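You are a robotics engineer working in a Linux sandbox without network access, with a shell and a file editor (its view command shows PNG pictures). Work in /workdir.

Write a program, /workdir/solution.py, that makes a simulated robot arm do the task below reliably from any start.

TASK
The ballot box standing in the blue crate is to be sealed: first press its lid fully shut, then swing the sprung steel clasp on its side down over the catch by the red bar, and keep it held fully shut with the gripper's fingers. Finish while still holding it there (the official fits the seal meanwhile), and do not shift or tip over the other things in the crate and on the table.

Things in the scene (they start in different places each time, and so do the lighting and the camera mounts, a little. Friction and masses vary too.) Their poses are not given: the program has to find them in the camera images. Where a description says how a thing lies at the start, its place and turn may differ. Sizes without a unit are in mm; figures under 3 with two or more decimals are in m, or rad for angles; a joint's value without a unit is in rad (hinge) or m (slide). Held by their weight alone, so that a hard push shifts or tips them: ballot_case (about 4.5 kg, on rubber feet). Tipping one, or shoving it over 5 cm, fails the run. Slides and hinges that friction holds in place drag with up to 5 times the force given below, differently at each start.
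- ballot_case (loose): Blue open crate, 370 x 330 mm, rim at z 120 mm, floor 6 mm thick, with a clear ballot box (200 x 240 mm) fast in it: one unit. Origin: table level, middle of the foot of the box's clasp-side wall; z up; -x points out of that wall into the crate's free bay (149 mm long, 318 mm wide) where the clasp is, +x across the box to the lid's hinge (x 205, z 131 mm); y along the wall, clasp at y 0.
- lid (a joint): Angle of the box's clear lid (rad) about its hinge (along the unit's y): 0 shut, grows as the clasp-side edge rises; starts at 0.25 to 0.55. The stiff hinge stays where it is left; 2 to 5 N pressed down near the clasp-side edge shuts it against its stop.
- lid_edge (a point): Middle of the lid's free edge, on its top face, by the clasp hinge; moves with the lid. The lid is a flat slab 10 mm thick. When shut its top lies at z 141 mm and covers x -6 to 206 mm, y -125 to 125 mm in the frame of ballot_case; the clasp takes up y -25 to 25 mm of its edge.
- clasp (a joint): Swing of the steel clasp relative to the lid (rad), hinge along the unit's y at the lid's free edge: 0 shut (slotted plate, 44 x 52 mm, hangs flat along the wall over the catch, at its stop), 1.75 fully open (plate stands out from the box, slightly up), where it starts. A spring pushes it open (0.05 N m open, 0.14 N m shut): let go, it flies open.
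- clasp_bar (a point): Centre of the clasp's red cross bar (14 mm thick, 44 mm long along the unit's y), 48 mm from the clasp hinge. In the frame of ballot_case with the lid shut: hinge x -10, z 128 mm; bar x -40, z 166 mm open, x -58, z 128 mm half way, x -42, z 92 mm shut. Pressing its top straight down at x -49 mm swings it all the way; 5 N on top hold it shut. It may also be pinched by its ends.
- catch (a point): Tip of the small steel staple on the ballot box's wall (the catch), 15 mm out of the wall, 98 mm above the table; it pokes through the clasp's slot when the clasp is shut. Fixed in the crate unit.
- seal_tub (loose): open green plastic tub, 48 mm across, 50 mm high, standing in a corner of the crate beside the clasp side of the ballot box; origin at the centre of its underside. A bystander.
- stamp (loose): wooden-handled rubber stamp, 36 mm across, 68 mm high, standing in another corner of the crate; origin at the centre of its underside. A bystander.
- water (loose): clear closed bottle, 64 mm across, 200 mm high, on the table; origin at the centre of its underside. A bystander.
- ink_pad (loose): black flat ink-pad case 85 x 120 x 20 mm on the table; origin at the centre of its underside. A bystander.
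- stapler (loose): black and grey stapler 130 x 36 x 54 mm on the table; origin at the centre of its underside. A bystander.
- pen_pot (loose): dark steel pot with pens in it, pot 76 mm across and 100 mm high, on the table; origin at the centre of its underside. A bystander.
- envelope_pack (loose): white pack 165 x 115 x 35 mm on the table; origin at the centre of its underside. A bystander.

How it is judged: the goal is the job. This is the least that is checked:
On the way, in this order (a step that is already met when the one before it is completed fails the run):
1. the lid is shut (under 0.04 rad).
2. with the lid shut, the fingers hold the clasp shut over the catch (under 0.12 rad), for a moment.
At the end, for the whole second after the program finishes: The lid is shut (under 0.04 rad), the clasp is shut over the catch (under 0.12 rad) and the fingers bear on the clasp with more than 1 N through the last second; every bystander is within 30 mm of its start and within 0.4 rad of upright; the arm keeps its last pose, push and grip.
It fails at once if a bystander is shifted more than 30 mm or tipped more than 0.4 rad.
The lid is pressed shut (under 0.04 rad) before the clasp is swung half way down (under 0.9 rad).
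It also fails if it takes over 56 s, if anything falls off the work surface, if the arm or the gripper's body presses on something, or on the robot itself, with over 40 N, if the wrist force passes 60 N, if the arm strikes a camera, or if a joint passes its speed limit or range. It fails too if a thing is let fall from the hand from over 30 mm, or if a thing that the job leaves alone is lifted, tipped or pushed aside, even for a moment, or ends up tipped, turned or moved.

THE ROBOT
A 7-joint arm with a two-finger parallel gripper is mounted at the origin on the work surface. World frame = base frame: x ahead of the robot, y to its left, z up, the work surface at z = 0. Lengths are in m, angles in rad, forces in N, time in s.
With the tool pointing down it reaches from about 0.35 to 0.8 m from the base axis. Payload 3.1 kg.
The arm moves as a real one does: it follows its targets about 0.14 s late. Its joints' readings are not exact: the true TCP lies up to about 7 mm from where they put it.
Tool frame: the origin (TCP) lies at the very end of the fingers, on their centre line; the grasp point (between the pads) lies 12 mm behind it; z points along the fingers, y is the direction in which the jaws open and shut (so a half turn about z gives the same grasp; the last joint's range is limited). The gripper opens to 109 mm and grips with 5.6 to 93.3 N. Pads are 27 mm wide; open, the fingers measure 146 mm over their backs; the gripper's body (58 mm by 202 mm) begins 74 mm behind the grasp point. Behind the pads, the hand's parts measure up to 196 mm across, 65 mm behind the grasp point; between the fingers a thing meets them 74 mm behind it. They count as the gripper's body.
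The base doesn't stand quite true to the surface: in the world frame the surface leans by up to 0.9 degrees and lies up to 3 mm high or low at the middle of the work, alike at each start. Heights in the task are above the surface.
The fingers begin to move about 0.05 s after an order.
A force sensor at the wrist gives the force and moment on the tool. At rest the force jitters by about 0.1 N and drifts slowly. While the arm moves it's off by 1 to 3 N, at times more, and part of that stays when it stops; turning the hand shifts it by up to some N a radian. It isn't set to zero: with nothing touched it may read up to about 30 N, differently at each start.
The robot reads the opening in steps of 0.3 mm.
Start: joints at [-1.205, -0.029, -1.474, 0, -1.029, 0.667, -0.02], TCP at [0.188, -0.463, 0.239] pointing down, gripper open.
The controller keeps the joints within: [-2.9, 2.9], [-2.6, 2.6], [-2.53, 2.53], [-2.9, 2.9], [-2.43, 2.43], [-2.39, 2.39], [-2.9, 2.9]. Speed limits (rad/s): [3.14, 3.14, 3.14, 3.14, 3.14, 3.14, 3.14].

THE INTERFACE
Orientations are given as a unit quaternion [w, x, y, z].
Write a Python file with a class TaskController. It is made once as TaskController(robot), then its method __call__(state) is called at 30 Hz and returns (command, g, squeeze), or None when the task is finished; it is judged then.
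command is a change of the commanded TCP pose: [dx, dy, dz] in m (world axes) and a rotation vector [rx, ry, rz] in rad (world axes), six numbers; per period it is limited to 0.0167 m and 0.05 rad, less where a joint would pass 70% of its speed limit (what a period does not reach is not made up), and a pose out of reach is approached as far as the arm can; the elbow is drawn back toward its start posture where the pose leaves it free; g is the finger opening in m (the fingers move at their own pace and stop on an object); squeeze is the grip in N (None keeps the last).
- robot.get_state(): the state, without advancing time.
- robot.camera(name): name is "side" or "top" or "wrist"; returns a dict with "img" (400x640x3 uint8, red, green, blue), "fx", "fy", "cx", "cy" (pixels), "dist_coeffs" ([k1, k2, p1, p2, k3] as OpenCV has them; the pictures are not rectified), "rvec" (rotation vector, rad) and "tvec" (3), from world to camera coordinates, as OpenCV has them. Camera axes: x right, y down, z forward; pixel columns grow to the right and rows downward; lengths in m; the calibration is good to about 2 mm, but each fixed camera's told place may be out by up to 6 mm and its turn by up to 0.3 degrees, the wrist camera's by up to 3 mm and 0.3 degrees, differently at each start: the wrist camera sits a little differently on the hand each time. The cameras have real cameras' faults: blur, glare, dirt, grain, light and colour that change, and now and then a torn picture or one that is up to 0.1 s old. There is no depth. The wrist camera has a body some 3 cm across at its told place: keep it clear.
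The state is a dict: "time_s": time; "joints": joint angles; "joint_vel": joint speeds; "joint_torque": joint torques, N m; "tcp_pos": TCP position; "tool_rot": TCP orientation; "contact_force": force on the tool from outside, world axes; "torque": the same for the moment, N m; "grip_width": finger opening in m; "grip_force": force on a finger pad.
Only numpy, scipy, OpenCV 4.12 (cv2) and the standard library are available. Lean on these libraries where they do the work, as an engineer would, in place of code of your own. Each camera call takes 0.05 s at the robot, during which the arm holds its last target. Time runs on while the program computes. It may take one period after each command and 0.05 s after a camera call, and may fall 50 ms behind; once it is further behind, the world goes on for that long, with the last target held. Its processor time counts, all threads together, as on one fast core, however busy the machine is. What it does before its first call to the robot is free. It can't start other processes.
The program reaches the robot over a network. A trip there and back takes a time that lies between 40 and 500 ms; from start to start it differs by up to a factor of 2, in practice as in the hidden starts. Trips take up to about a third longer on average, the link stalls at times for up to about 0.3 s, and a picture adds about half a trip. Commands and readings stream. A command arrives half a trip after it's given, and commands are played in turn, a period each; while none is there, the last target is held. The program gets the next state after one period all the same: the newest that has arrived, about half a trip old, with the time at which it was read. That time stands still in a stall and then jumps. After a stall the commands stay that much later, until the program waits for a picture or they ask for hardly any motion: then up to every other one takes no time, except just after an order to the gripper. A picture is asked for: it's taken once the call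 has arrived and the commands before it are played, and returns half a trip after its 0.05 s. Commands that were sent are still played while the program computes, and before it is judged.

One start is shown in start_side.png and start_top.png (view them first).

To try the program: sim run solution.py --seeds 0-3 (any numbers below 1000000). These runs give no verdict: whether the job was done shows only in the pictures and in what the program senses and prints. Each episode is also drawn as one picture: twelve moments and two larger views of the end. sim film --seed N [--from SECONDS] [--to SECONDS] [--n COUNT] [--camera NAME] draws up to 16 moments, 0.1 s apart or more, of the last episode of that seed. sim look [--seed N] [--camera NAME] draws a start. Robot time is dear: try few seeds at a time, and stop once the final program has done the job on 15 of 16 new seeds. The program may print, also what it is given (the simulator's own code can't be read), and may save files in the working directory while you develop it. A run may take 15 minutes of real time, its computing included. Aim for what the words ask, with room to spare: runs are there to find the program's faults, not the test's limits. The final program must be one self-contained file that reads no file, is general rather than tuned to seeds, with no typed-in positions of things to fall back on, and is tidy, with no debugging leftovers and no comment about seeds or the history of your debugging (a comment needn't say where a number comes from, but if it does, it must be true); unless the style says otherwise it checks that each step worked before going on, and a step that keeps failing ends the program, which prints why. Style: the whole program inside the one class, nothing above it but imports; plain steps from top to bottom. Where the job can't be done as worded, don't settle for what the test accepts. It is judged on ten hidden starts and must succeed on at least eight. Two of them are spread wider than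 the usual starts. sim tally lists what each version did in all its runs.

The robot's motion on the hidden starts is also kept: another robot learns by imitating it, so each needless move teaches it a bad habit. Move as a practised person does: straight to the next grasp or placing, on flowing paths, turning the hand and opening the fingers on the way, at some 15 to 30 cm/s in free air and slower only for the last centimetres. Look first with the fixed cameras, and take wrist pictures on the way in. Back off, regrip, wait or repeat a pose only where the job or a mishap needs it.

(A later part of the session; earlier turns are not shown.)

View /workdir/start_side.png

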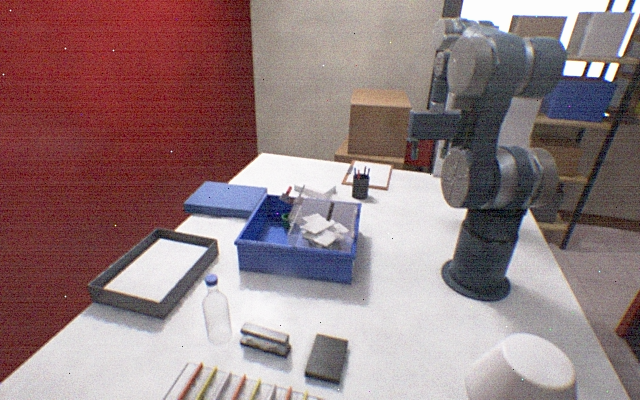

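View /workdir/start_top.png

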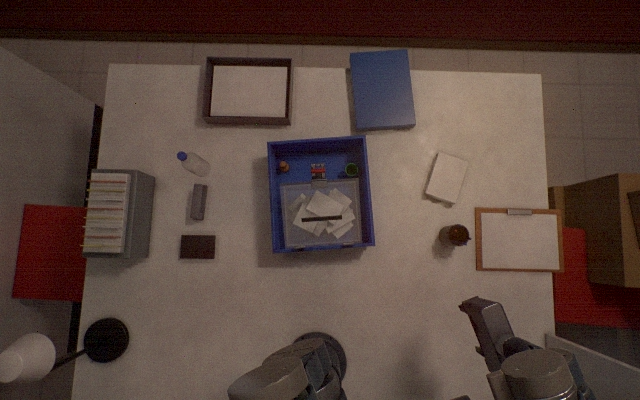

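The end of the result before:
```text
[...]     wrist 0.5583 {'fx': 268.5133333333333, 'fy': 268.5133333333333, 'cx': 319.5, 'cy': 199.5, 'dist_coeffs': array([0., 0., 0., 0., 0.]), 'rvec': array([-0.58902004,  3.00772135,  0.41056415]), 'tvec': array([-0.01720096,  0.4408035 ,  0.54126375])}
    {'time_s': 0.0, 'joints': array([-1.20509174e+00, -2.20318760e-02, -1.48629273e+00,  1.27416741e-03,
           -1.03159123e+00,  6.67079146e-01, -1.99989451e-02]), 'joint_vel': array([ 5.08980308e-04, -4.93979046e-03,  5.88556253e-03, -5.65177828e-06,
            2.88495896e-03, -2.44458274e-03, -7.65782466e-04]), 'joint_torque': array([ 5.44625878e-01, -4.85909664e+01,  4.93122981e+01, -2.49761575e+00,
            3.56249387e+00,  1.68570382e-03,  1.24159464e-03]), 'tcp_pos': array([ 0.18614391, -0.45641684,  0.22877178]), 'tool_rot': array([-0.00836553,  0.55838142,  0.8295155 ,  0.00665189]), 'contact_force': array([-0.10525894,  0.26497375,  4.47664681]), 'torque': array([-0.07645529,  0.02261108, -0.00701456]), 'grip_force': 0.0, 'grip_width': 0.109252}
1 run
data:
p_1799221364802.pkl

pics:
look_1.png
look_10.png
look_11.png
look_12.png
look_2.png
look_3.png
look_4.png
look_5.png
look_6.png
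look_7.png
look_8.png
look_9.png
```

```bash
cd /workdir; cat > v.py <<'E'
import pickle,glob,cv2,numpy as np
from scipy.spatial.transform import Rotation as R
np.set_printoptions(precision=4,suppress=True)
d=pickle.load(open(sorted(glob.glob('data/p_*'))[0],'rb'))
for n in ('top','side','wrist'):
    c=d[n];Rc=cv2.Rodrigues(c['rvec'])[0];p=-Rc.T@c['tvec'];print(n,p,Rc)
st=d['state'];q=st['tool_rot'];Rt=R.from_quat(q,scalar_first=True).as_matrix()
print(Rt,Rt.T@(p-st['tcp_pos']),Rt.T@Rc.T)
cv2.imwrite('m.png',np.vstack([np.hstack([d['side']['img'],d['wrist']['img']]),cv2.resize(d['top']['img'][110:310,170:490],None,fx=4,fy=4,interpolation=cv2.INTER_CUBIC)])[...,::-1])
E
python3 v.py
```

View /workdir/m.png

```text
top [ 0.4239 -0.0186  1.3361] [[ 0.0231 -0.9993  0.0308]
 [-0.9916 -0.0269 -0.1267]
 [ 0.1275 -0.0276 -0.9915]]
side [0.3087 1.0093 0.7791] [[-0.9678 -0.2514  0.0132]
 [-0.1302  0.4549 -0.881 ]
 [ 0.2155 -0.8543 -0.473 ]]
wrist [ 0.1978 -0.5344  0.4036] [[-0.9263 -0.3769 -0.0026]
 [-0.3638  0.8922  0.2675]
 [-0.0985  0.2487 -0.9635]]
[[-0.3763  0.9265 -0.0065]
 [ 0.9263  0.3763  0.0204]
 [ 0.0213  0.0017 -0.9998]] [-0.0729 -0.0183 -0.1764] [[-0.0006  0.969   0.2469]
 [-1.     -0.0008  0.0007]
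 [ 0.0009 -0.2469  0.969 ]]
```

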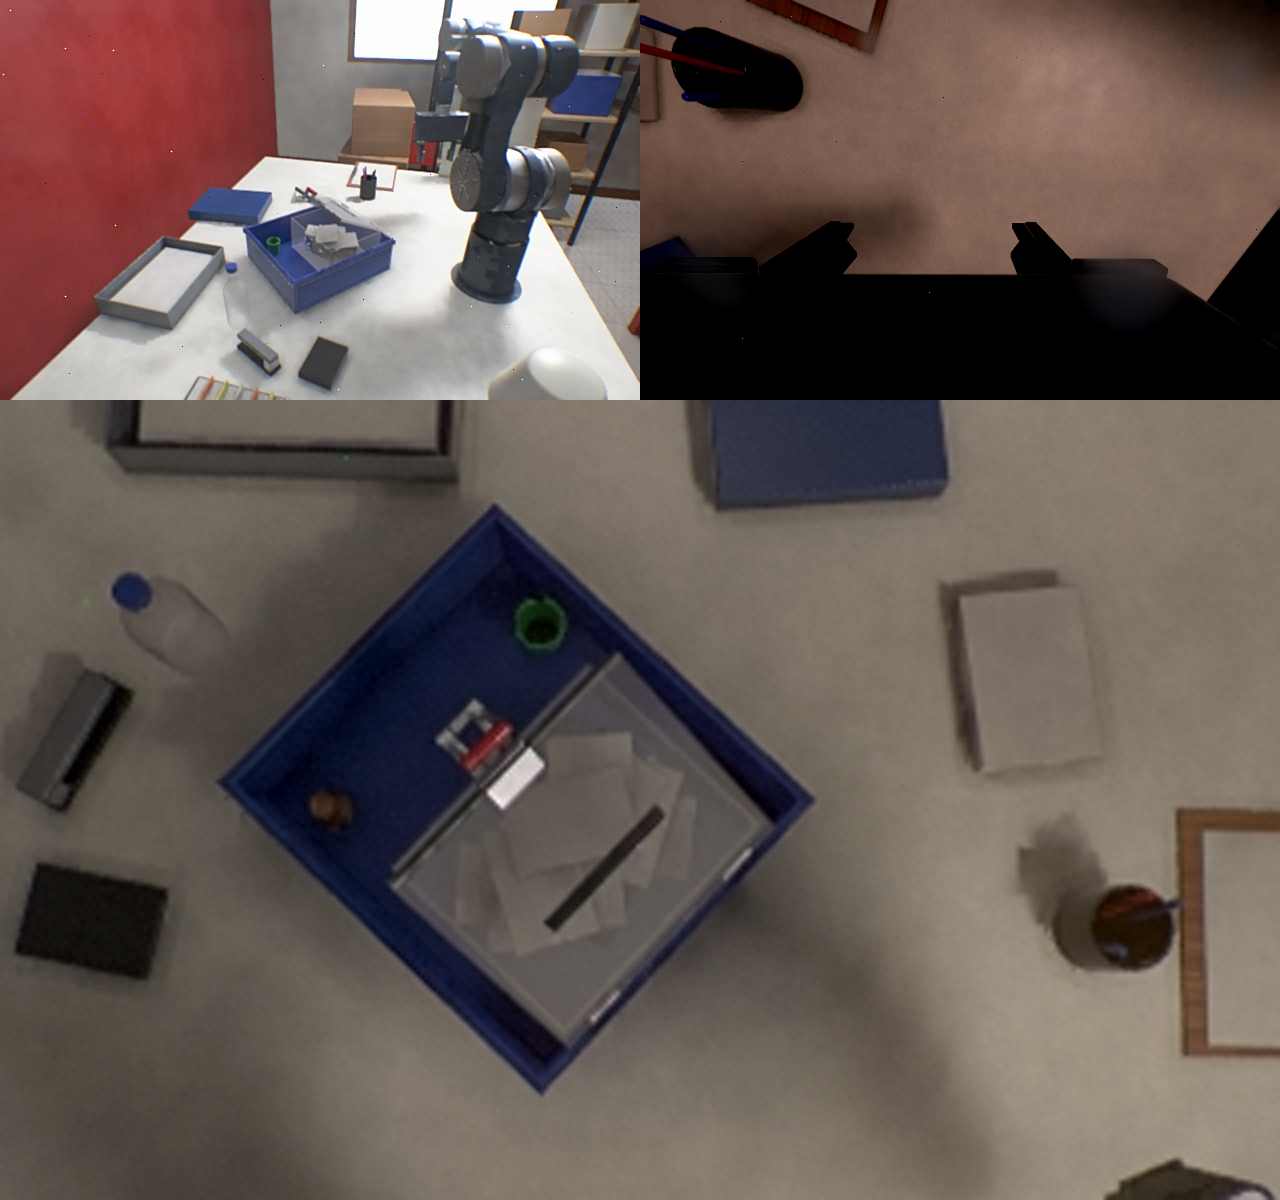

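```bash
cd /workdir; cat > v2.py <<'E'
import pickle,glob,cv2,numpy as np
d=pickle.load(open(sorted(glob.glob('data/p_*'))[0],'rb'))
c=d['top']
I=[cv2.imread(f'pics/look_{i}.png')[...,::-1] for i in range(1,13)]
def chroma(img):
    f=cv2.GaussianBlur(img.astype(np.float32),(0,0),0.8)+12
    l=np.log(f); l-=np.median(l[100:300,100:540].reshape(-1,3),0)
    return l[...,2]-(l[...,0]+l[...,1])/2, l[...,0]-(l[...,1]+l[...,2])/2
T=[]
for im in I:
    b,r=chroma(im)
    o=np.dstack([b*255,b*0+b*120,r*255]).clip(0,255).astype(np.uint8)
    T.append(cv2.resize(o[100:320,200:460],None,fx=1.8,fy=1.8))
cv2.imwrite('m.png',np.vstack([np.hstack(T[i:i+4]) for i in range(0,12,4)]))
E
python3 v2.py
```

View /workdir/m.png

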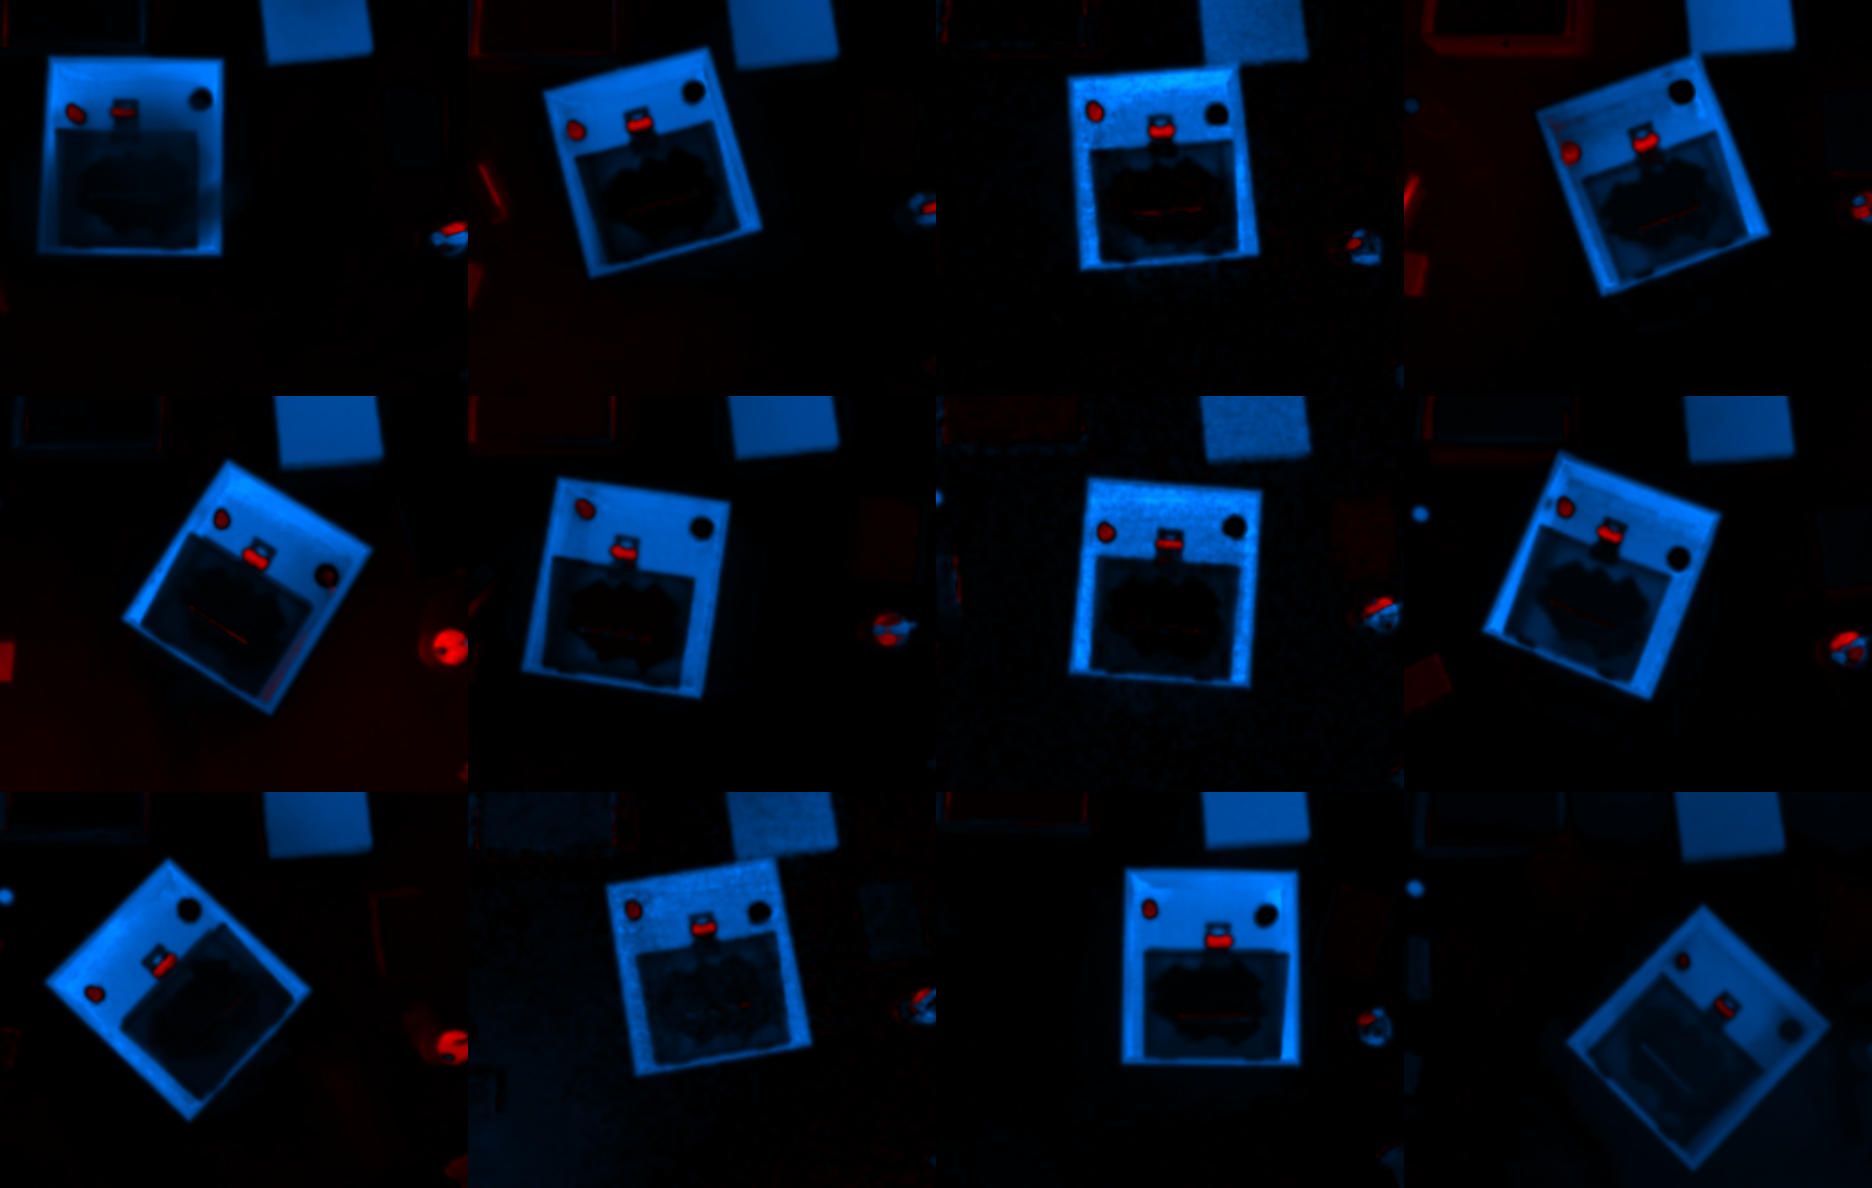

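```bash
cd /workdir; cat > vis.py <<'E'
import cv2,numpy as np
from scipy.ndimage import map_coordinates
from scipy.optimize import least_squares
from scipy.spatial.transform import Rotation
class Vis:
    CRATE_X=(-0.155,0.215); CRATE_Y=0.165; RIM_Z=0.120
    LID_HINGE=np.array([0.205,0,0.131]); BAR_OPEN=np.array([-0.040,0,0.166])
    @staticmethod
    def to_world(unit,p):
        return Rotation.from_rotvec([0,0,unit[3]]).apply(p)+unit[:3]
    def on_lid(self,p,a):
        return Rotation.from_rotvec(np.multiply.outer(a,[0,1,0])).apply(p-self.LID_HINGE)+self.LID_HINGE
    @staticmethod
    def project(cam,p):
        K=np.array([[cam['fx'],0,cam['cx']],[0,cam['fy'],cam['cy']],[0,0,1]])
        uv=cv2.projectPoints(np.reshape(p,(-1,3)),cam['rvec'],cam['tvec'],K,cam['dist_coeffs'])[0]
        return uv.reshape(np.shape(p)[:-1]+(2,))
    @staticmethod
    def sample(im,uv):
        return map_coordinates(im,[uv[...,1],uv[...,0]],order=1,mode='nearest')
    @staticmethod
    def colours(cam):
        r,g,b=cv2.split(np.log(cv2.GaussianBlur(cam['img'].astype(np.float32),(0,0),0.8)+12))
        return b-(r+g)/2, r-(g+b)/2
    def search(self,cam,blue):
        cell=0.008
        xs,ys=np.arange(0.0,1.1,cell),np.arange(-0.7,0.7,cell)
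        grid=np.stack(np.meshgrid(xs,ys,[self.RIM_Z],indexing='ij'),-1)[:,:,0]
        plan=self.sample(blue,self.project(cam,grid))
        n=36; off=np.arange(-n,n+1)*cell
        dx,dy=np.meshgrid(off,off,indexing='ij')
        mid=np.mean(self.CRATE_X)
        best=(-1,None)
        for yaw in np.radians(np.arange(0,360,6)):
            x=dx*np.cos(yaw)+dy*np.sin(yaw)+mid; y=abs(dy*np.cos(yaw)-dx*np.sin(yaw))
            t=(x>self.CRATE_X[0])&(x<self.CRATE_X[1])&(y<self.CRATE_Y)&~((x>0)&(x<0.2)&(y<0.125))
            _,sc,_,(j,i)=cv2.minMaxLoc(cv2.matchTemplate(plan,t.astype(np.float32),cv2.TM_CCOEFF_NORMED))
            if sc>best[0]: best=(sc,np.array([xs[i+n]-mid*np.cos(yaw),ys[j+n]-mid*np.sin(yaw),0,yaw]))
        return best
    def rim(self):
        (x0,x1),w,z=self.CRATE_X,self.CRATE_Y,self.RIM_Z
        P=[];N=[]
        for t in np.linspace(0.06,0.94,24):
            x,y=x0+t*(x1-x0),w*(2*t-1)
            P+=[(x0,y,z),(x1,y,z),(x,-w,z),(x,w,z)];N+=[(-1,0,0),(1,0,0),(0,-1,0),(0,1,0)]
        return np.array(P),np.array(N,float)
    def edges(self,cam,blue,unit,reach):
        P,N=self.rim()
        s=np.linspace(-reach,reach,61)
        uv=self.project(cam,self.to_world(unit,(P[:,None]+s[:,None]*N[:,None]).reshape(-1,3))).reshape(len(P),-1,2)
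        drop=-np.gradient(self.sample(blue,uv),axis=1)
        return s[drop.argmax(1)],drop.max(1),uv[np.arange(len(P)),drop.argmax(1)]
E
cat > v3.py <<'E'
from vis import *
import pickle,glob,time
np.set_printoptions(precision=4,suppress=True,linewidth=200)
d=pickle.load(open(sorted(glob.glob('data/p_*'))[0],'rb'))
V=Vis()
for i in range(0,13):
    c=dict(d['top'])
    if i:c['img']=cv2.imread(f'pics/look_{i}.png')[...,::-1]
    b,r=V.colours(c);t=time.time();sc,u=V.search(c,b);print(i,round(sc,2),u,time.time()-t)
    s,_,_=V.edges(c,b,u,.025);print('   ',np.median(s.reshape(-1,4),0),s.reshape(-1,4).std(0))
E
python3 v3.py
```

```text
0 0.85 [0.5721 0.0663 0.     3.9794] 0.03769731521606445
    [0.0033 0.0033 0.0025 0.0017] [0.0004 0.001  0.0006 0.0006]
1 0.76 [0.654  0.132  0.     3.1416] 0.029538631439208984
    [0.0067 0.0021 0.0071 0.0017] [0.0017 0.001  0.0008 0.0018]
2 0.79 [0.6445 0.0453 0.     3.4558] 0.030785083770751953
    [ 0.0025 -0.0033  0.0033  0.    ] [0.0014 0.0015 0.0021 0.0011]
3 0.79 [ 0.6378 -0.0409  0.      3.2463] 0.028720855712890625
    [-0.0033 -0.0008  0.0025  0.0008] [0.0036 0.0014 0.0021 0.005 ]
4 0.72 [ 0.6194 -0.0718  0.      3.5605] 0.03118419647216797
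    [ 0.0067 -0.0017  0.      0.0067] [0.0029 0.0034 0.004  0.0039]
5 0.78 [ 0.594 -0.099  0.     2.618] 0.029543638229370117
    [ 0.0017 -0.0008 -0.0029  0.0033] [0.001  0.0018 0.0023 0.0019]
6 0.84 [0.5898 0.0809 0.     3.0369] 0.031175851821899414
    [ 0.0042  0.0017 -0.0008  0.0071] [0.0014 0.0019 0.0028 0.0021]
7 0.79 [ 0.6058 -0.0631  0.      3.0369] 0.02998661994934082
    [-0.0004  0.0071  0.0075 -0.0021] [0.0049 0.0044 0.006  0.0047]
8 0.78 [ 0.6205 -0.0053  0.      2.8274] 0.03259992599487305
    [-0.005   0.01    0.0025  0.0046] [0.0021 0.004  0.0043 0.0037]
9 0.85 [0.5721 0.0663 0.     3.9794] 0.03028130531311035
    [0.0033 0.0033 0.0025 0.0017] [0.0004 0.001  0.0006 0.0005]
10 0.8 [ 0.6293 -0.0618  0.      3.351 ] 0.0322725772857666
    [-0.0033  0.0025  0.0008  0.0021] [0.002  0.0016 0.002  0.001 ]
11 0.83 [ 0.63   -0.14    0.      3.1416] 0.029892921447753906
    [-0.0017  0.005   0.0042  0.0017] [0.0015 0.0011 0.0018 0.0016]
12 0.85 [ 0.4943 -0.2001  0.      2.4086] 0.03483414649963379
    [-0.0042  0.0075  0.0008  0.0037] [0.0006 0.0025 0.002  0.0028]
```

```bash
cd /workdir; cat vis.py > explore.py; cat >> explore.py <<'E'
import pickle,time
from scipy.interpolate import BPoly
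class TaskController(Vis):
    def __init__(s,robot):
        s.robot=robot; s.steps=s.run(); s.log=[]; s.pics=[]; s.g=0.0; s.tag=''
    def __call__(s,st):
        s.state=st
        c=next(s.steps,None)
        if c is None:
            pickle.dump((s.log,s.pics,s.unit),open('data/e_%d.pkl'%(time.time()*1000),'wb')); return None
        s.log.append((s.tag,s.pos.copy(),st))
        return c,s.g,30
    def step(s,pos,rot=None):
        rot=s.rot if rot is None else rot
        c=np.r_[pos-s.pos,(rot*s.rot.inv()).as_rotvec()]; s.pos,s.rot=np.array(pos),rot
        return c
    def move(s,pts,T,rot=None):
        B=BPoly(np.array([s.pos]+list(pts))[:,None],[0,1]); r0=s.rot
        dr=np.zeros(3) if rot is None else (rot*r0.inv()).as_rotvec()
        for t in np.linspace(0,1,int(T*30)+1)[1:]:
            u=t*t*(3-2*t); yield s.step(B(u),Rotation.from_rotvec(dr*u)*r0)
    def wait(s,T):
        for _ in range(int(T*30)): yield s.step(s.pos)
    def pic(s,*names):
        for n in names: s.pics.append((s.tag,n,s.robot.camera(n),s.robot.get_state()))
    def run(s):
        s.pos=s.state['tcp_pos'].copy(); s.rot=Rotation.from_quat(s.state['tool_rot'],scalar_first=True)
        s.pic('top','side'); cam=s.pics[0][2]; b,r=s.colours(cam)
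        sc,u=s.search(cam,b)
        for _ in range(2):
            e,_,_=s.edges(cam,b,u,.02); P,N=s.rim()
            A=np.c_[N[:,:2],P[:,0]*N[:,1]-P[:,1]*N[:,0],np.ones(len(P))]
            x=least_squares(lambda x:A@x-e,np.zeros(4),loss='cauchy',f_scale=.002).x
            u=np.r_[s.to_world(u,[x[0],x[1],0]),u[3]+x[2]]
        s.unit=u; print(u,x)
        W=lambda p:s.to_world(u,p)
        rot=Rotation.from_rotvec([0,0,u[3]])*Rotation.from_rotvec([np.pi,0,0])
        P=np.array([0.03,0,0.141]); h=W(s.on_lid(P,.55)+[0,0,.05])
        s.tag='transit'
        yield from s.move([s.pos+[.05,.1,.1],h+[0,0,.06],h],2.6,rot)
        s.tag='hover';s.pic('wrist'); yield from s.wait(.6); s.pic('wrist')
        f0=s.state['contact_force'][2]; s.tag='lid'
        yield from s.move([W(s.on_lid(P,.3)),W(s.on_lid(P,.08))],2.0)
        for i in range(150):
            if s.state['contact_force'][2]-f0>30: break
            yield s.step(s.pos-[0,0,.008/30])
        s.tag='lidhold'; yield from s.wait(.5); s.pic('wrist','side','top')
        dz=s.state['tcp_pos'][2]-0.141; print('dz',dz)
        u[2]=dz
        s.tag='over'
        yield from s.move([W([.03,0,.21]),W([-.046,0,.22]),W([-.046,0,.19])],1.2)
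        yield from s.wait(.3); s.pic('wrist'); f0=s.state['contact_force'][2]
        s.tag='clasp'
        yield from s.move([W([-.055,0,.15]),W([-.055,0,.135]),W([-.048,0,.11])],2.0)
        for i in range(120):
            if s.state['contact_force'][2]-f0>14: break
            yield s.step(s.pos-[0,0,.008/30])
        s.tag='hold'; yield from s.wait(1); s.pic('wrist','side','top')
E
sim run explore.py --seeds 8; ls pics data
```

```text
seed 8: ran (19.77 s)
  peaks (forces smoothed over 0.04 s; joint_speed as a share of its limit): {'wrist_N': 41.19, 'joint_speed': 0.35}
  printed:
    [0.57191849 0.06654046 0.         3.98121618] [-1.23488105e-05  4.01911143e-05  1.59386749e-04  2.74269637e-03]
    dz 0.003419631531332734
seed 8 drawn, picture: /workdir/pics/film_2_8.png
1 run
data:
e_1799221502694.pkl
p_1799221364802.pkl

pics:
film_2_8.png
look_1.png
look_10.png
look_11.png
look_12.png
look_2.png
look_3.png
look_4.png
look_5.png
look_6.png
look_7.png
look_8.png
look_9.png
```

View /workdir/pics/film_2_8.png

```bash
cd /workdir; cat > a.py <<'E'
from vis import *
import pickle,glob
np.set_printoptions(precision=1,suppress=True,linewidth=200)
log,pics,u=pickle.load(open(sorted(glob.glob('data/e_*'))[-1],'rb'))
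u[2]=0
Ri=Rotation.from_rotvec([0,0,-u[3]])
for i,(t,p,s) in enumerate(log):
    if i%4==0: print(i,t,'%.2f'%s['time_s'],Ri.apply(p-u[:3])*1e3,Ri.apply(s['tcp_pos']-u[:3])*1e3,Ri.apply(s['contact_force']),'%.1f'%(s['grip_width']*1e3))
I=[c['img'] for t,n,c,s in pics if n=='wrist']+[c['img'] for t,n,c,s in pics if n=='side'][-1:]
for t,n,c,s in pics:
    if n=='wrist':
        Rc=cv2.Rodrigues(c['rvec'])[0];p=-Rc.T@c['tvec'];print(t,Rotation.from_quat(s['tool_rot'],scalar_first=True).inv().apply(p-s['tcp_pos'])*1e3)
cv2.imwrite('m.png',np.vstack([np.hstack(I[i:i+2]) for i in range(0,6,2)])[...,::-1])
E
python3 a.py; python3 -c "import matplotlib"
```

View /workdir/m.png

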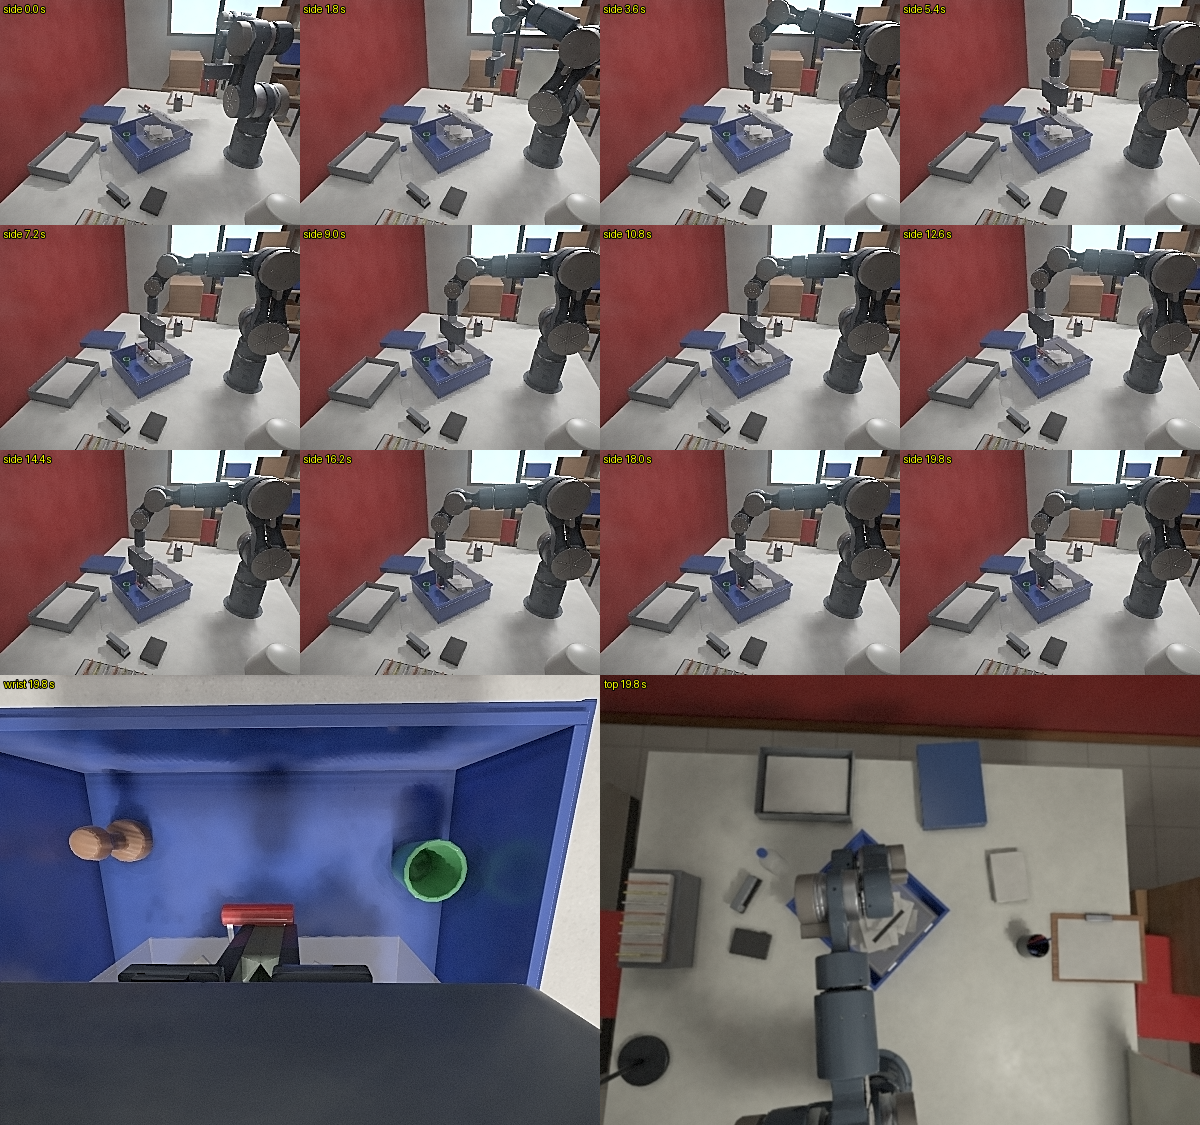

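```text
0 transit 0.00 [646.7  62.  228.9] [646.9  62.  228.8] [-0.1 -0.3  4.5] 109.3
4 transit 0.51 [642.9  61.  232.3] [646.7  61.8 228.5] [-0.4 -0.5  3.9] 109.3
8 transit 0.64 [633.5  58.8 239.5] [646.8  62.  228.9] [-0.5 -0.5  3.5] 93.8
12 transit 0.78 [617.2  55.4 249.6] [645.3  64.  235.7] [-0.3 -0.2  3.5] 67.5
16 transit 0.91 [592.5  51.2 261.4] [637.5  63.9 246.5] [-0.5 -0.1  3.1] 40.6
20 transit 1.04 [558.6  46.1 274. ] [622.9  62.  258.4] [0.1 0.7 4. ] 13.7
24 transit 1.17 [515.3  40.5 286.2] [601.5  57.9 269.2] [-1.5 -0.2  3.1] 1.1
28 transit 1.31 [463.7  34.6 297.2] [567.4  53.1 282.9] [-0.8  1.   4.2] 0.6
32 transit 1.44 [405.7  28.6 306.2] [525.5  48.1 295.7] [2.2 0.5 3.9] 0.6
36 transit 1.57 [344.4  22.7 312.7] [475.1  42.7 307.3] [-1.7  0.8  4. ] 0.6
40 transit 1.71 [283.1  17.3 316.4] [418.1  36.8 316.4] [-0.6  0.7  4.5] 0.6
44 transit 1.84 [225.6  12.5 317.3] [357.5  30.5 323.2] [-0.6  0.3  4.4] 0.6
48 transit 1.98 [174.8   8.4 315.6] [296.5  24.7 328. ] [-2.7  2.1  4.8] 0.6
52 transit 2.10 [133.2   5.2 311.7] [242.1  19.6 328.9] [-3.9  0.6  2.6] 0.6
56 transit 2.20 [101.9   2.9 306.1] [202.3  16.  327.9] [-3.   2.   4.8] 0.6
60 transit 2.20 [ 80.8   1.4 299.7] [202.3  16.  327.9] [-3.   2.   4.8] 0.6
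64 transit 2.50 [ 68.6   0.5 293.1] [130.8   7.9 318.8] [-4.   1.4  3. ] 0.6
68 transit 2.64 [ 62.9   0.1 287.3] [122.5  11.  321.8] [-0.7  2.8  4.1] 0.6
72 transit 2.77 [ 61.2   0.  283.1] [ 99.7   9.9 315.4] [-3.3  2.   3.9] 0.6
76 transit 2.91 [ 61.    0.  281.1] [ 82.2   7.7 307.4] [-3.9  1.   3.8] 0.6
80 hover 3.46 [ 61.   0. 281.] [ 65.9   6.5 291.8] [-4.   1.   4.1] 0.6
84 hover 3.59 [ 61.   0. 281.] [ 65.3   6.4 291.4] [-4.1  1.4  4.4] 0.6
88 hover 3.73 [ 61.   0. 281.] [ 65.    6.2 291. ] [-4.1  1.3  4.4] 0.6
92 hover 3.86 [ 61.   0. 281.] [ 64.9   6.1 290.9] [-4.2  1.5  4.3] 0.6
96 lid 3.98 [ 61.    0.  280.8] [ 64.8   6.1 290.8] [-4.2  1.3  4.2] 0.6
100 lid 4.33 [ 60.2   0.  277.5] [ 64.8   6.1 290.7] [-4.2  1.4  4.1] 0.6
104 lid 4.47 [ 58.6   0.  270.4] [ 64.7   6.1 290.6] [-3.8  1.3  4.5] 0.6
108 lid 4.60 [ 56.3   0.  260.4] [ 63.8   6.4 287.8] [-4.1  1.2  5.4] 0.6
112 lid 4.73 [ 53.5   0.  248.3] [ 62.5   6.1 281.2] [-4.2  1.5  3.9] 0.6
116 lid 4.85 [ 50.5   0.  235.1] [ 60.6   6.  273. ] [-4.5  1.5  5.3] 0.6
120 lid 4.99 [ 47.3  -0.  221.5] [ 57.9   5.9 260.6] [-3.7  1.3  4.2] 0.6
124 lid 5.13 [ 44.2   0.  208.3] [ 54.7   5.8 246.9] [-3.7  0.9  4. ] 0.6
128 lid 5.26 [ 41.3  -0.  196. ] [ 51.7   5.8 234.4] [-4.   0.5  7. ] 0.6
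132 lid 5.39 [ 38.7  -0.  185. ] [ 47.9   6.3 222.1] [-3.9  1.2  7.5] 0.6
136 lid 5.53 [ 36.4  -0.  175.6] [ 45.    6.1 208.3] [-4.   1.6  7. ] 0.6
140 lid 5.67 [ 34.6   0.  167.9] [ 42.6   6.  196.8] [-4.   1.2  6.9] 0.6
144 lid 5.80 [ 33.1  -0.  162. ] [ 40.4   6.  187.1] [-6.   0.9  7.6] 0.6
148 lid 5.92 [ 32.1  -0.  157.8] [ 38.6   6.  179.6] [-5.4  1.2  7.5] 0.6
152 lid 6.07 [ 31.5  -0.  155.5] [ 37.    6.  172.9] [-4.8  0.8  7.2] 0.6
156 lid 6.20 [ 31.4  -0.  154.7] [ 36.1   5.9 168.4] [-5.4  0.7  7.6] 0.6
160 lid 6.33 [ 31.4  -0.  153.6] [ 35.6   5.9 165.7] [-5.6  0.9  7.2] 0.6
164 lid 6.46 [ 31.4  -0.  152.6] [ 35.4   5.9 164.8] [-4.9  0.7  7.2] 0.6
168 lid 6.59 [ 31.4  -0.  151.5] [ 35.3   5.9 163.8] [-4.9  0.5  7.2] 0.6
172 lid 6.74 [ 31.4  -0.  150.4] [ 35.1   6.  162.5] [-5.3  0.2  7.4] 0.6
176 lid 6.87 [ 31.4  -0.  149.4] [ 35.    6.  161.5] [-5.1  0.3  7.3] 0.6
180 lid 6.99 [ 31.4  -0.  148.3] [ 35.    6.1 160.5] [-5.5  0.5  7.4] 0.6
184 lid 7.13 [ 31.4  -0.  147.2] [ 34.9   6.2 159.4] [-5.6  0.3  7.4] 0.6
188 lid 7.27 [ 31.4  -0.  146.2] [ 34.9   6.2 158.3] [-5.5  0.8  7. ] 0.6
192 lid 7.41 [ 31.4  -0.  145.1] [ 34.9   6.2 157.2] [-5.2  0.7  7.1] 0.6
196 lid 7.53 [ 31.4  -0.  144. ] [ 34.9   6.3 156.2] [-5.7  1.   7.8] 0.6
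200 lid 7.67 [ 31.4  -0.  143. ] [ 34.9   6.3 155.1] [-5.7  1.2  7.4] 0.6
204 lid 7.80 [ 31.4  -0.  141.9] [ 34.9   6.3 154. ] [-5.9  1.4  7.6] 0.6
208 lid 7.92 [ 31.4  -0.  140.8] [ 35.    6.2 153.1] [-5.6  1.6  7.2] 0.6
212 lid 8.07 [ 31.4  -0.  139.8] [ 35.    6.2 151.9] [-5.9  1.6  7.3] 0.6
216 lid 8.20 [ 31.4  -0.  138.7] [ 35.1   6.2 150.8] [-5.4  1.8  7.6] 0.6
220 lid 8.32 [ 31.4  -0.  137.6] [ 35.1   6.2 149.8] [-5.8  1.6  7.5] 0.6
224 lid 8.47 [ 31.4  -0.  136.6] [ 35.1   6.1 148.6] [-6.   1.8  7.3] 0.6
228 lid 8.60 [ 31.4  -0.  135.5] [ 35.1   6.1 147.6] [-5.9  1.4  8. ] 0.6
232 lid 8.73 [ 31.4  -0.  134.4] [ 35.1   6.1 146.5] [-6.2  1.3  7.7] 0.6
236 lid 8.88 [ 31.4  -0.  133.4] [ 35.1   6.1 145.4] [-6.4  1.4  7.7] 0.6
240 lid 9.00 [ 31.4  -0.  132.3] [ 35.    6.1 144.8] [-5.9  0.8 11.2] 0.6
244 lid 9.13 [ 31.4  -0.  131.2] [ 35.    6.1 144.7] [-5.   0.1 17.2] 0.6
248 lid 9.26 [ 31.4  -0.  130.2] [ 35.    6.1 144.7] [-4.3 -1.3 22.4] 0.6
252 lid 9.40 [ 31.4  -0.  129.1] [ 35.    6.2 144.6] [-3.2 -2.1 28.4] 0.6
256 lid 9.53 [ 31.4  -0.  128. ] [ 35.    6.2 144.5] [-2.3 -3.3 34. ] 0.6
260 lidhold 9.66 [ 31.4  -0.  128. ] [ 35.    6.2 144.5] [-1.3 -4.2 39.3] 0.6
264 lidhold 9.81 [ 31.4  -0.  128. ] [ 35.    6.2 144.4] [-0.6 -5.  44.4] 0.6
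268 lidhold 9.93 [ 31.4  -0.  128. ] [ 35.    6.2 144.4] [-0.4 -5.2 45.1] 0.6
272 over 10.07 [ 31.3  -0.  128.6] [ 35.    6.2 144.4] [-0.4 -5.4 45.2] 0.6
276 over 10.82 [ 30.5   0.  140.9] [ 35.    6.2 144.4] [-0.3 -5.4 45.1] 0.6
280 over 10.95 [ 25.8  -0.  162.7] [ 35.    6.2 144.4] [-0.5 -5.1 41.5] 0.6
284 over 11.02 [ 14.3   0.  185.1] [ 35.    6.2 144.7] [-4.1 -0.8 17.1] 0.6
288 over 11.02 [ -3.    0.  201.3] [ 35.    6.2 144.7] [-4.1 -0.8 17.1] 0.6
292 over 11.35 [-21.8   0.  208.4] [ 28.5   7.4 172.9] [-4.3  2.4  4.3] 0.6
296 over 11.48 [-36.3   0.  207.1] [ 27.7   3.4 181.1] [-2.3  1.1  1.9] 0.6
300 over 11.62 [-43.9   0.  201.1] [ 10.8   6.6 203.7] [-4.6  1.5  5.4] 0.6
304 over 11.75 [-45.9   0.  195.1] [ -7.3   6.3 215.4] [-4.6  1.4  5.5] 0.6
308 over 11.88 [-46.    0.  193.4] [-24.3   5.8 217.9] [-4.6  1.2  5.4] 0.6
312 over 12.02 [-46.    0.  193.4] [-35.5   5.4 213.2] [-5.1  1.8  4.5] 0.6
316 over 12.15 [-46.    0.  193.4] [-39.2   4.6 206.6] [-4.   0.1  3.8] 0.6
320 clasp 12.56 [-46.3   0.  191.9] [-42.1   6.3 203.9] [-4.3  1.3  4.3] 0.6
324 clasp 12.70 [-47.2  -0.  187.8] [-42.2   6.2 203.4] [-4.2  1.3  4.2] 0.6
328 clasp 12.83 [-48.5   0.  181.7] [-42.7   6.3 202.1] [-4.3  1.3  4.7] 0.6
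332 clasp 12.97 [-49.9  -0.  174.5] [-43.4   6.3 198.4] [-4.2  1.6  4.2] 0.6
336 clasp 13.11 [-51.2  -0.  166.7] [-44.6   6.1 191.9] [-4.4  1.4  4.1] 0.6
340 clasp 13.23 [-52.2  -0.  158.9] [-45.8   6.  185.2] [-3.9  1.4  3.7] 0.6
344 clasp 13.37 [-52.9   0.  151.4] [-47.1   6.  177.6] [-4.   1.   4.3] 0.6
348 clasp 13.50 [-53.   -0.  144.3] [-50.9   6.9 171.9] [-7.8  0.1 10.5] 0.6
352 clasp 13.63 [-52.7   0.  137.6] [-51.    7.3 164. ] [-6.8  2.3  8.2] 0.6
356 clasp 13.76 [-52.    0.  131.5] [-49.2   6.  155.7] [-5.6  1.1  6.6] 0.6
360 clasp 13.89 [-51.    0.  125.8] [-48.5   5.4 148.5] [-4.6  1.3  6.1] 0.6
364 clasp 14.03 [-50.    0.  120.9] [-48.3   5.3 142.2] [-3.9  0.8  6.1] 0.6
368 clasp 14.17 [-49.  -0. 117.] [-47.5   5.3 136.6] [-3.7  1.1  5.9] 0.6
372 clasp 14.28 [-48.3   0.  114.4] [-46.    5.4 132. ] [-3.   1.   5.5] 0.6
376 clasp 14.43 [-48.    0.  113.4] [-45.3   5.8 127.6] [-3.8  1.   6.1] 0.6
380 clasp 14.57 [-48.    0.  112.4] [-44.7   6.1 124.7] [-4.   0.3  6.3] 0.6
384 clasp 14.70 [-48.    0.  111.3] [-44.4   6.1 123.5] [-3.9  0.7  6.5] 0.6
388 clasp 14.82 [-48.    0.  110.2] [-44.3   6.2 122.6] [-3.8  0.5  6.5] 0.6
392 clasp 14.97 [-48.    0.  109.2] [-44.1   6.1 121.3] [-3.3  0.8  6.8] 0.6
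396 clasp 15.10 [-48.    0.  108.1] [-43.9   6.1 120.4] [-2.8  1.   7. ] 0.6
400 clasp 15.23 [-48.   0. 107.] [-43.7   6.1 119.3] [-2.   0.9  7.3] 0.6
404 clasp 15.36 [-48.   0. 106.] [-43.5   6.  118.2] [-1.3  1.   7.7] 0.6
408 clasp 15.50 [-48.    0.  104.9] [-43.3   6.  117.1] [-0.1  1.1  8.6] 0.6
412 clasp 15.63 [-48.    0.  103.8] [-43.   6. 116.] [1.  1.3 9.2] 0.6
416 clasp 15.77 [-48.    0.  102.8] [-42.7   6.  115. ] [2.4 2.1 9.2] 0.6
420 clasp 15.89 [-48.    0.  101.7] [-42.3   5.9 114. ] [ 3.3  2.3 10.5] 0.6
424 clasp 16.03 [-48.    0.  100.6] [-42.    5.9 113. ] [ 4.6  2.5 11.4] 0.6
428 clasp 16.17 [-48.    0.   99.6] [-41.5   5.9 112. ] [ 5.4  2.7 12. ] 0.6
432 clasp 16.28 [-48.    0.   98.5] [-41.1   5.9 111.1] [ 6.7  2.7 13.1] 0.6
436 clasp 16.43 [-48.    0.   97.4] [-40.6   5.8 110.1] [ 7.9  2.8 14.2] 0.6
440 clasp 16.57 [-48.    0.   96.4] [-40.1   5.8 109.1] [ 9.2  3.  15.9] 0.6
444 clasp 16.70 [-48.    0.   95.3] [-39.6   5.8 108.2] [10.   2.9 17.3] 0.6
448 hold 16.83 [-48.    0.   95.3] [-39.1   5.8 107.3] [11.4  3.  19.1] 0.6
452 hold 16.95 [-48.    0.   95.3] [-38.7   5.8 106.6] [12.1  3.  20.7] 0.6
456 hold 17.09 [-48.    0.   95.3] [-38.5   5.8 106.2] [12.6  2.6 21.5] 0.6
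460 hold 17.23 [-48.    0.   95.3] [-38.5   5.8 106.2] [12.7  2.6 21.6] 0.6
464 hold 17.37 [-48.    0.   95.3] [-38.5   5.8 106.2] [12.7  2.7 21.4] 0.6
468 hold 17.50 [-48.    0.   95.3] [-38.5   5.8 106.2] [12.9  2.7 21.6] 0.6
472 hold 17.60 [-48.    0.   95.3] [-38.5   5.8 106.2] [12.9  2.6 21.5] 0.6
hover [ -71.9  -19.5 -178.2]
hover [ -72.9  -18.3 -176.6]
lidhold [ -73.   -18.3 -176.6]
over [ -72.7  -18.2 -176.6]
hold [ -73.   -18.3 -176.6]
Traceback (most recent call last):
  File "<string>", line 1, in <module>
    import matplotlib
ModuleNotFoundError: No module named 'matplotlib'
```

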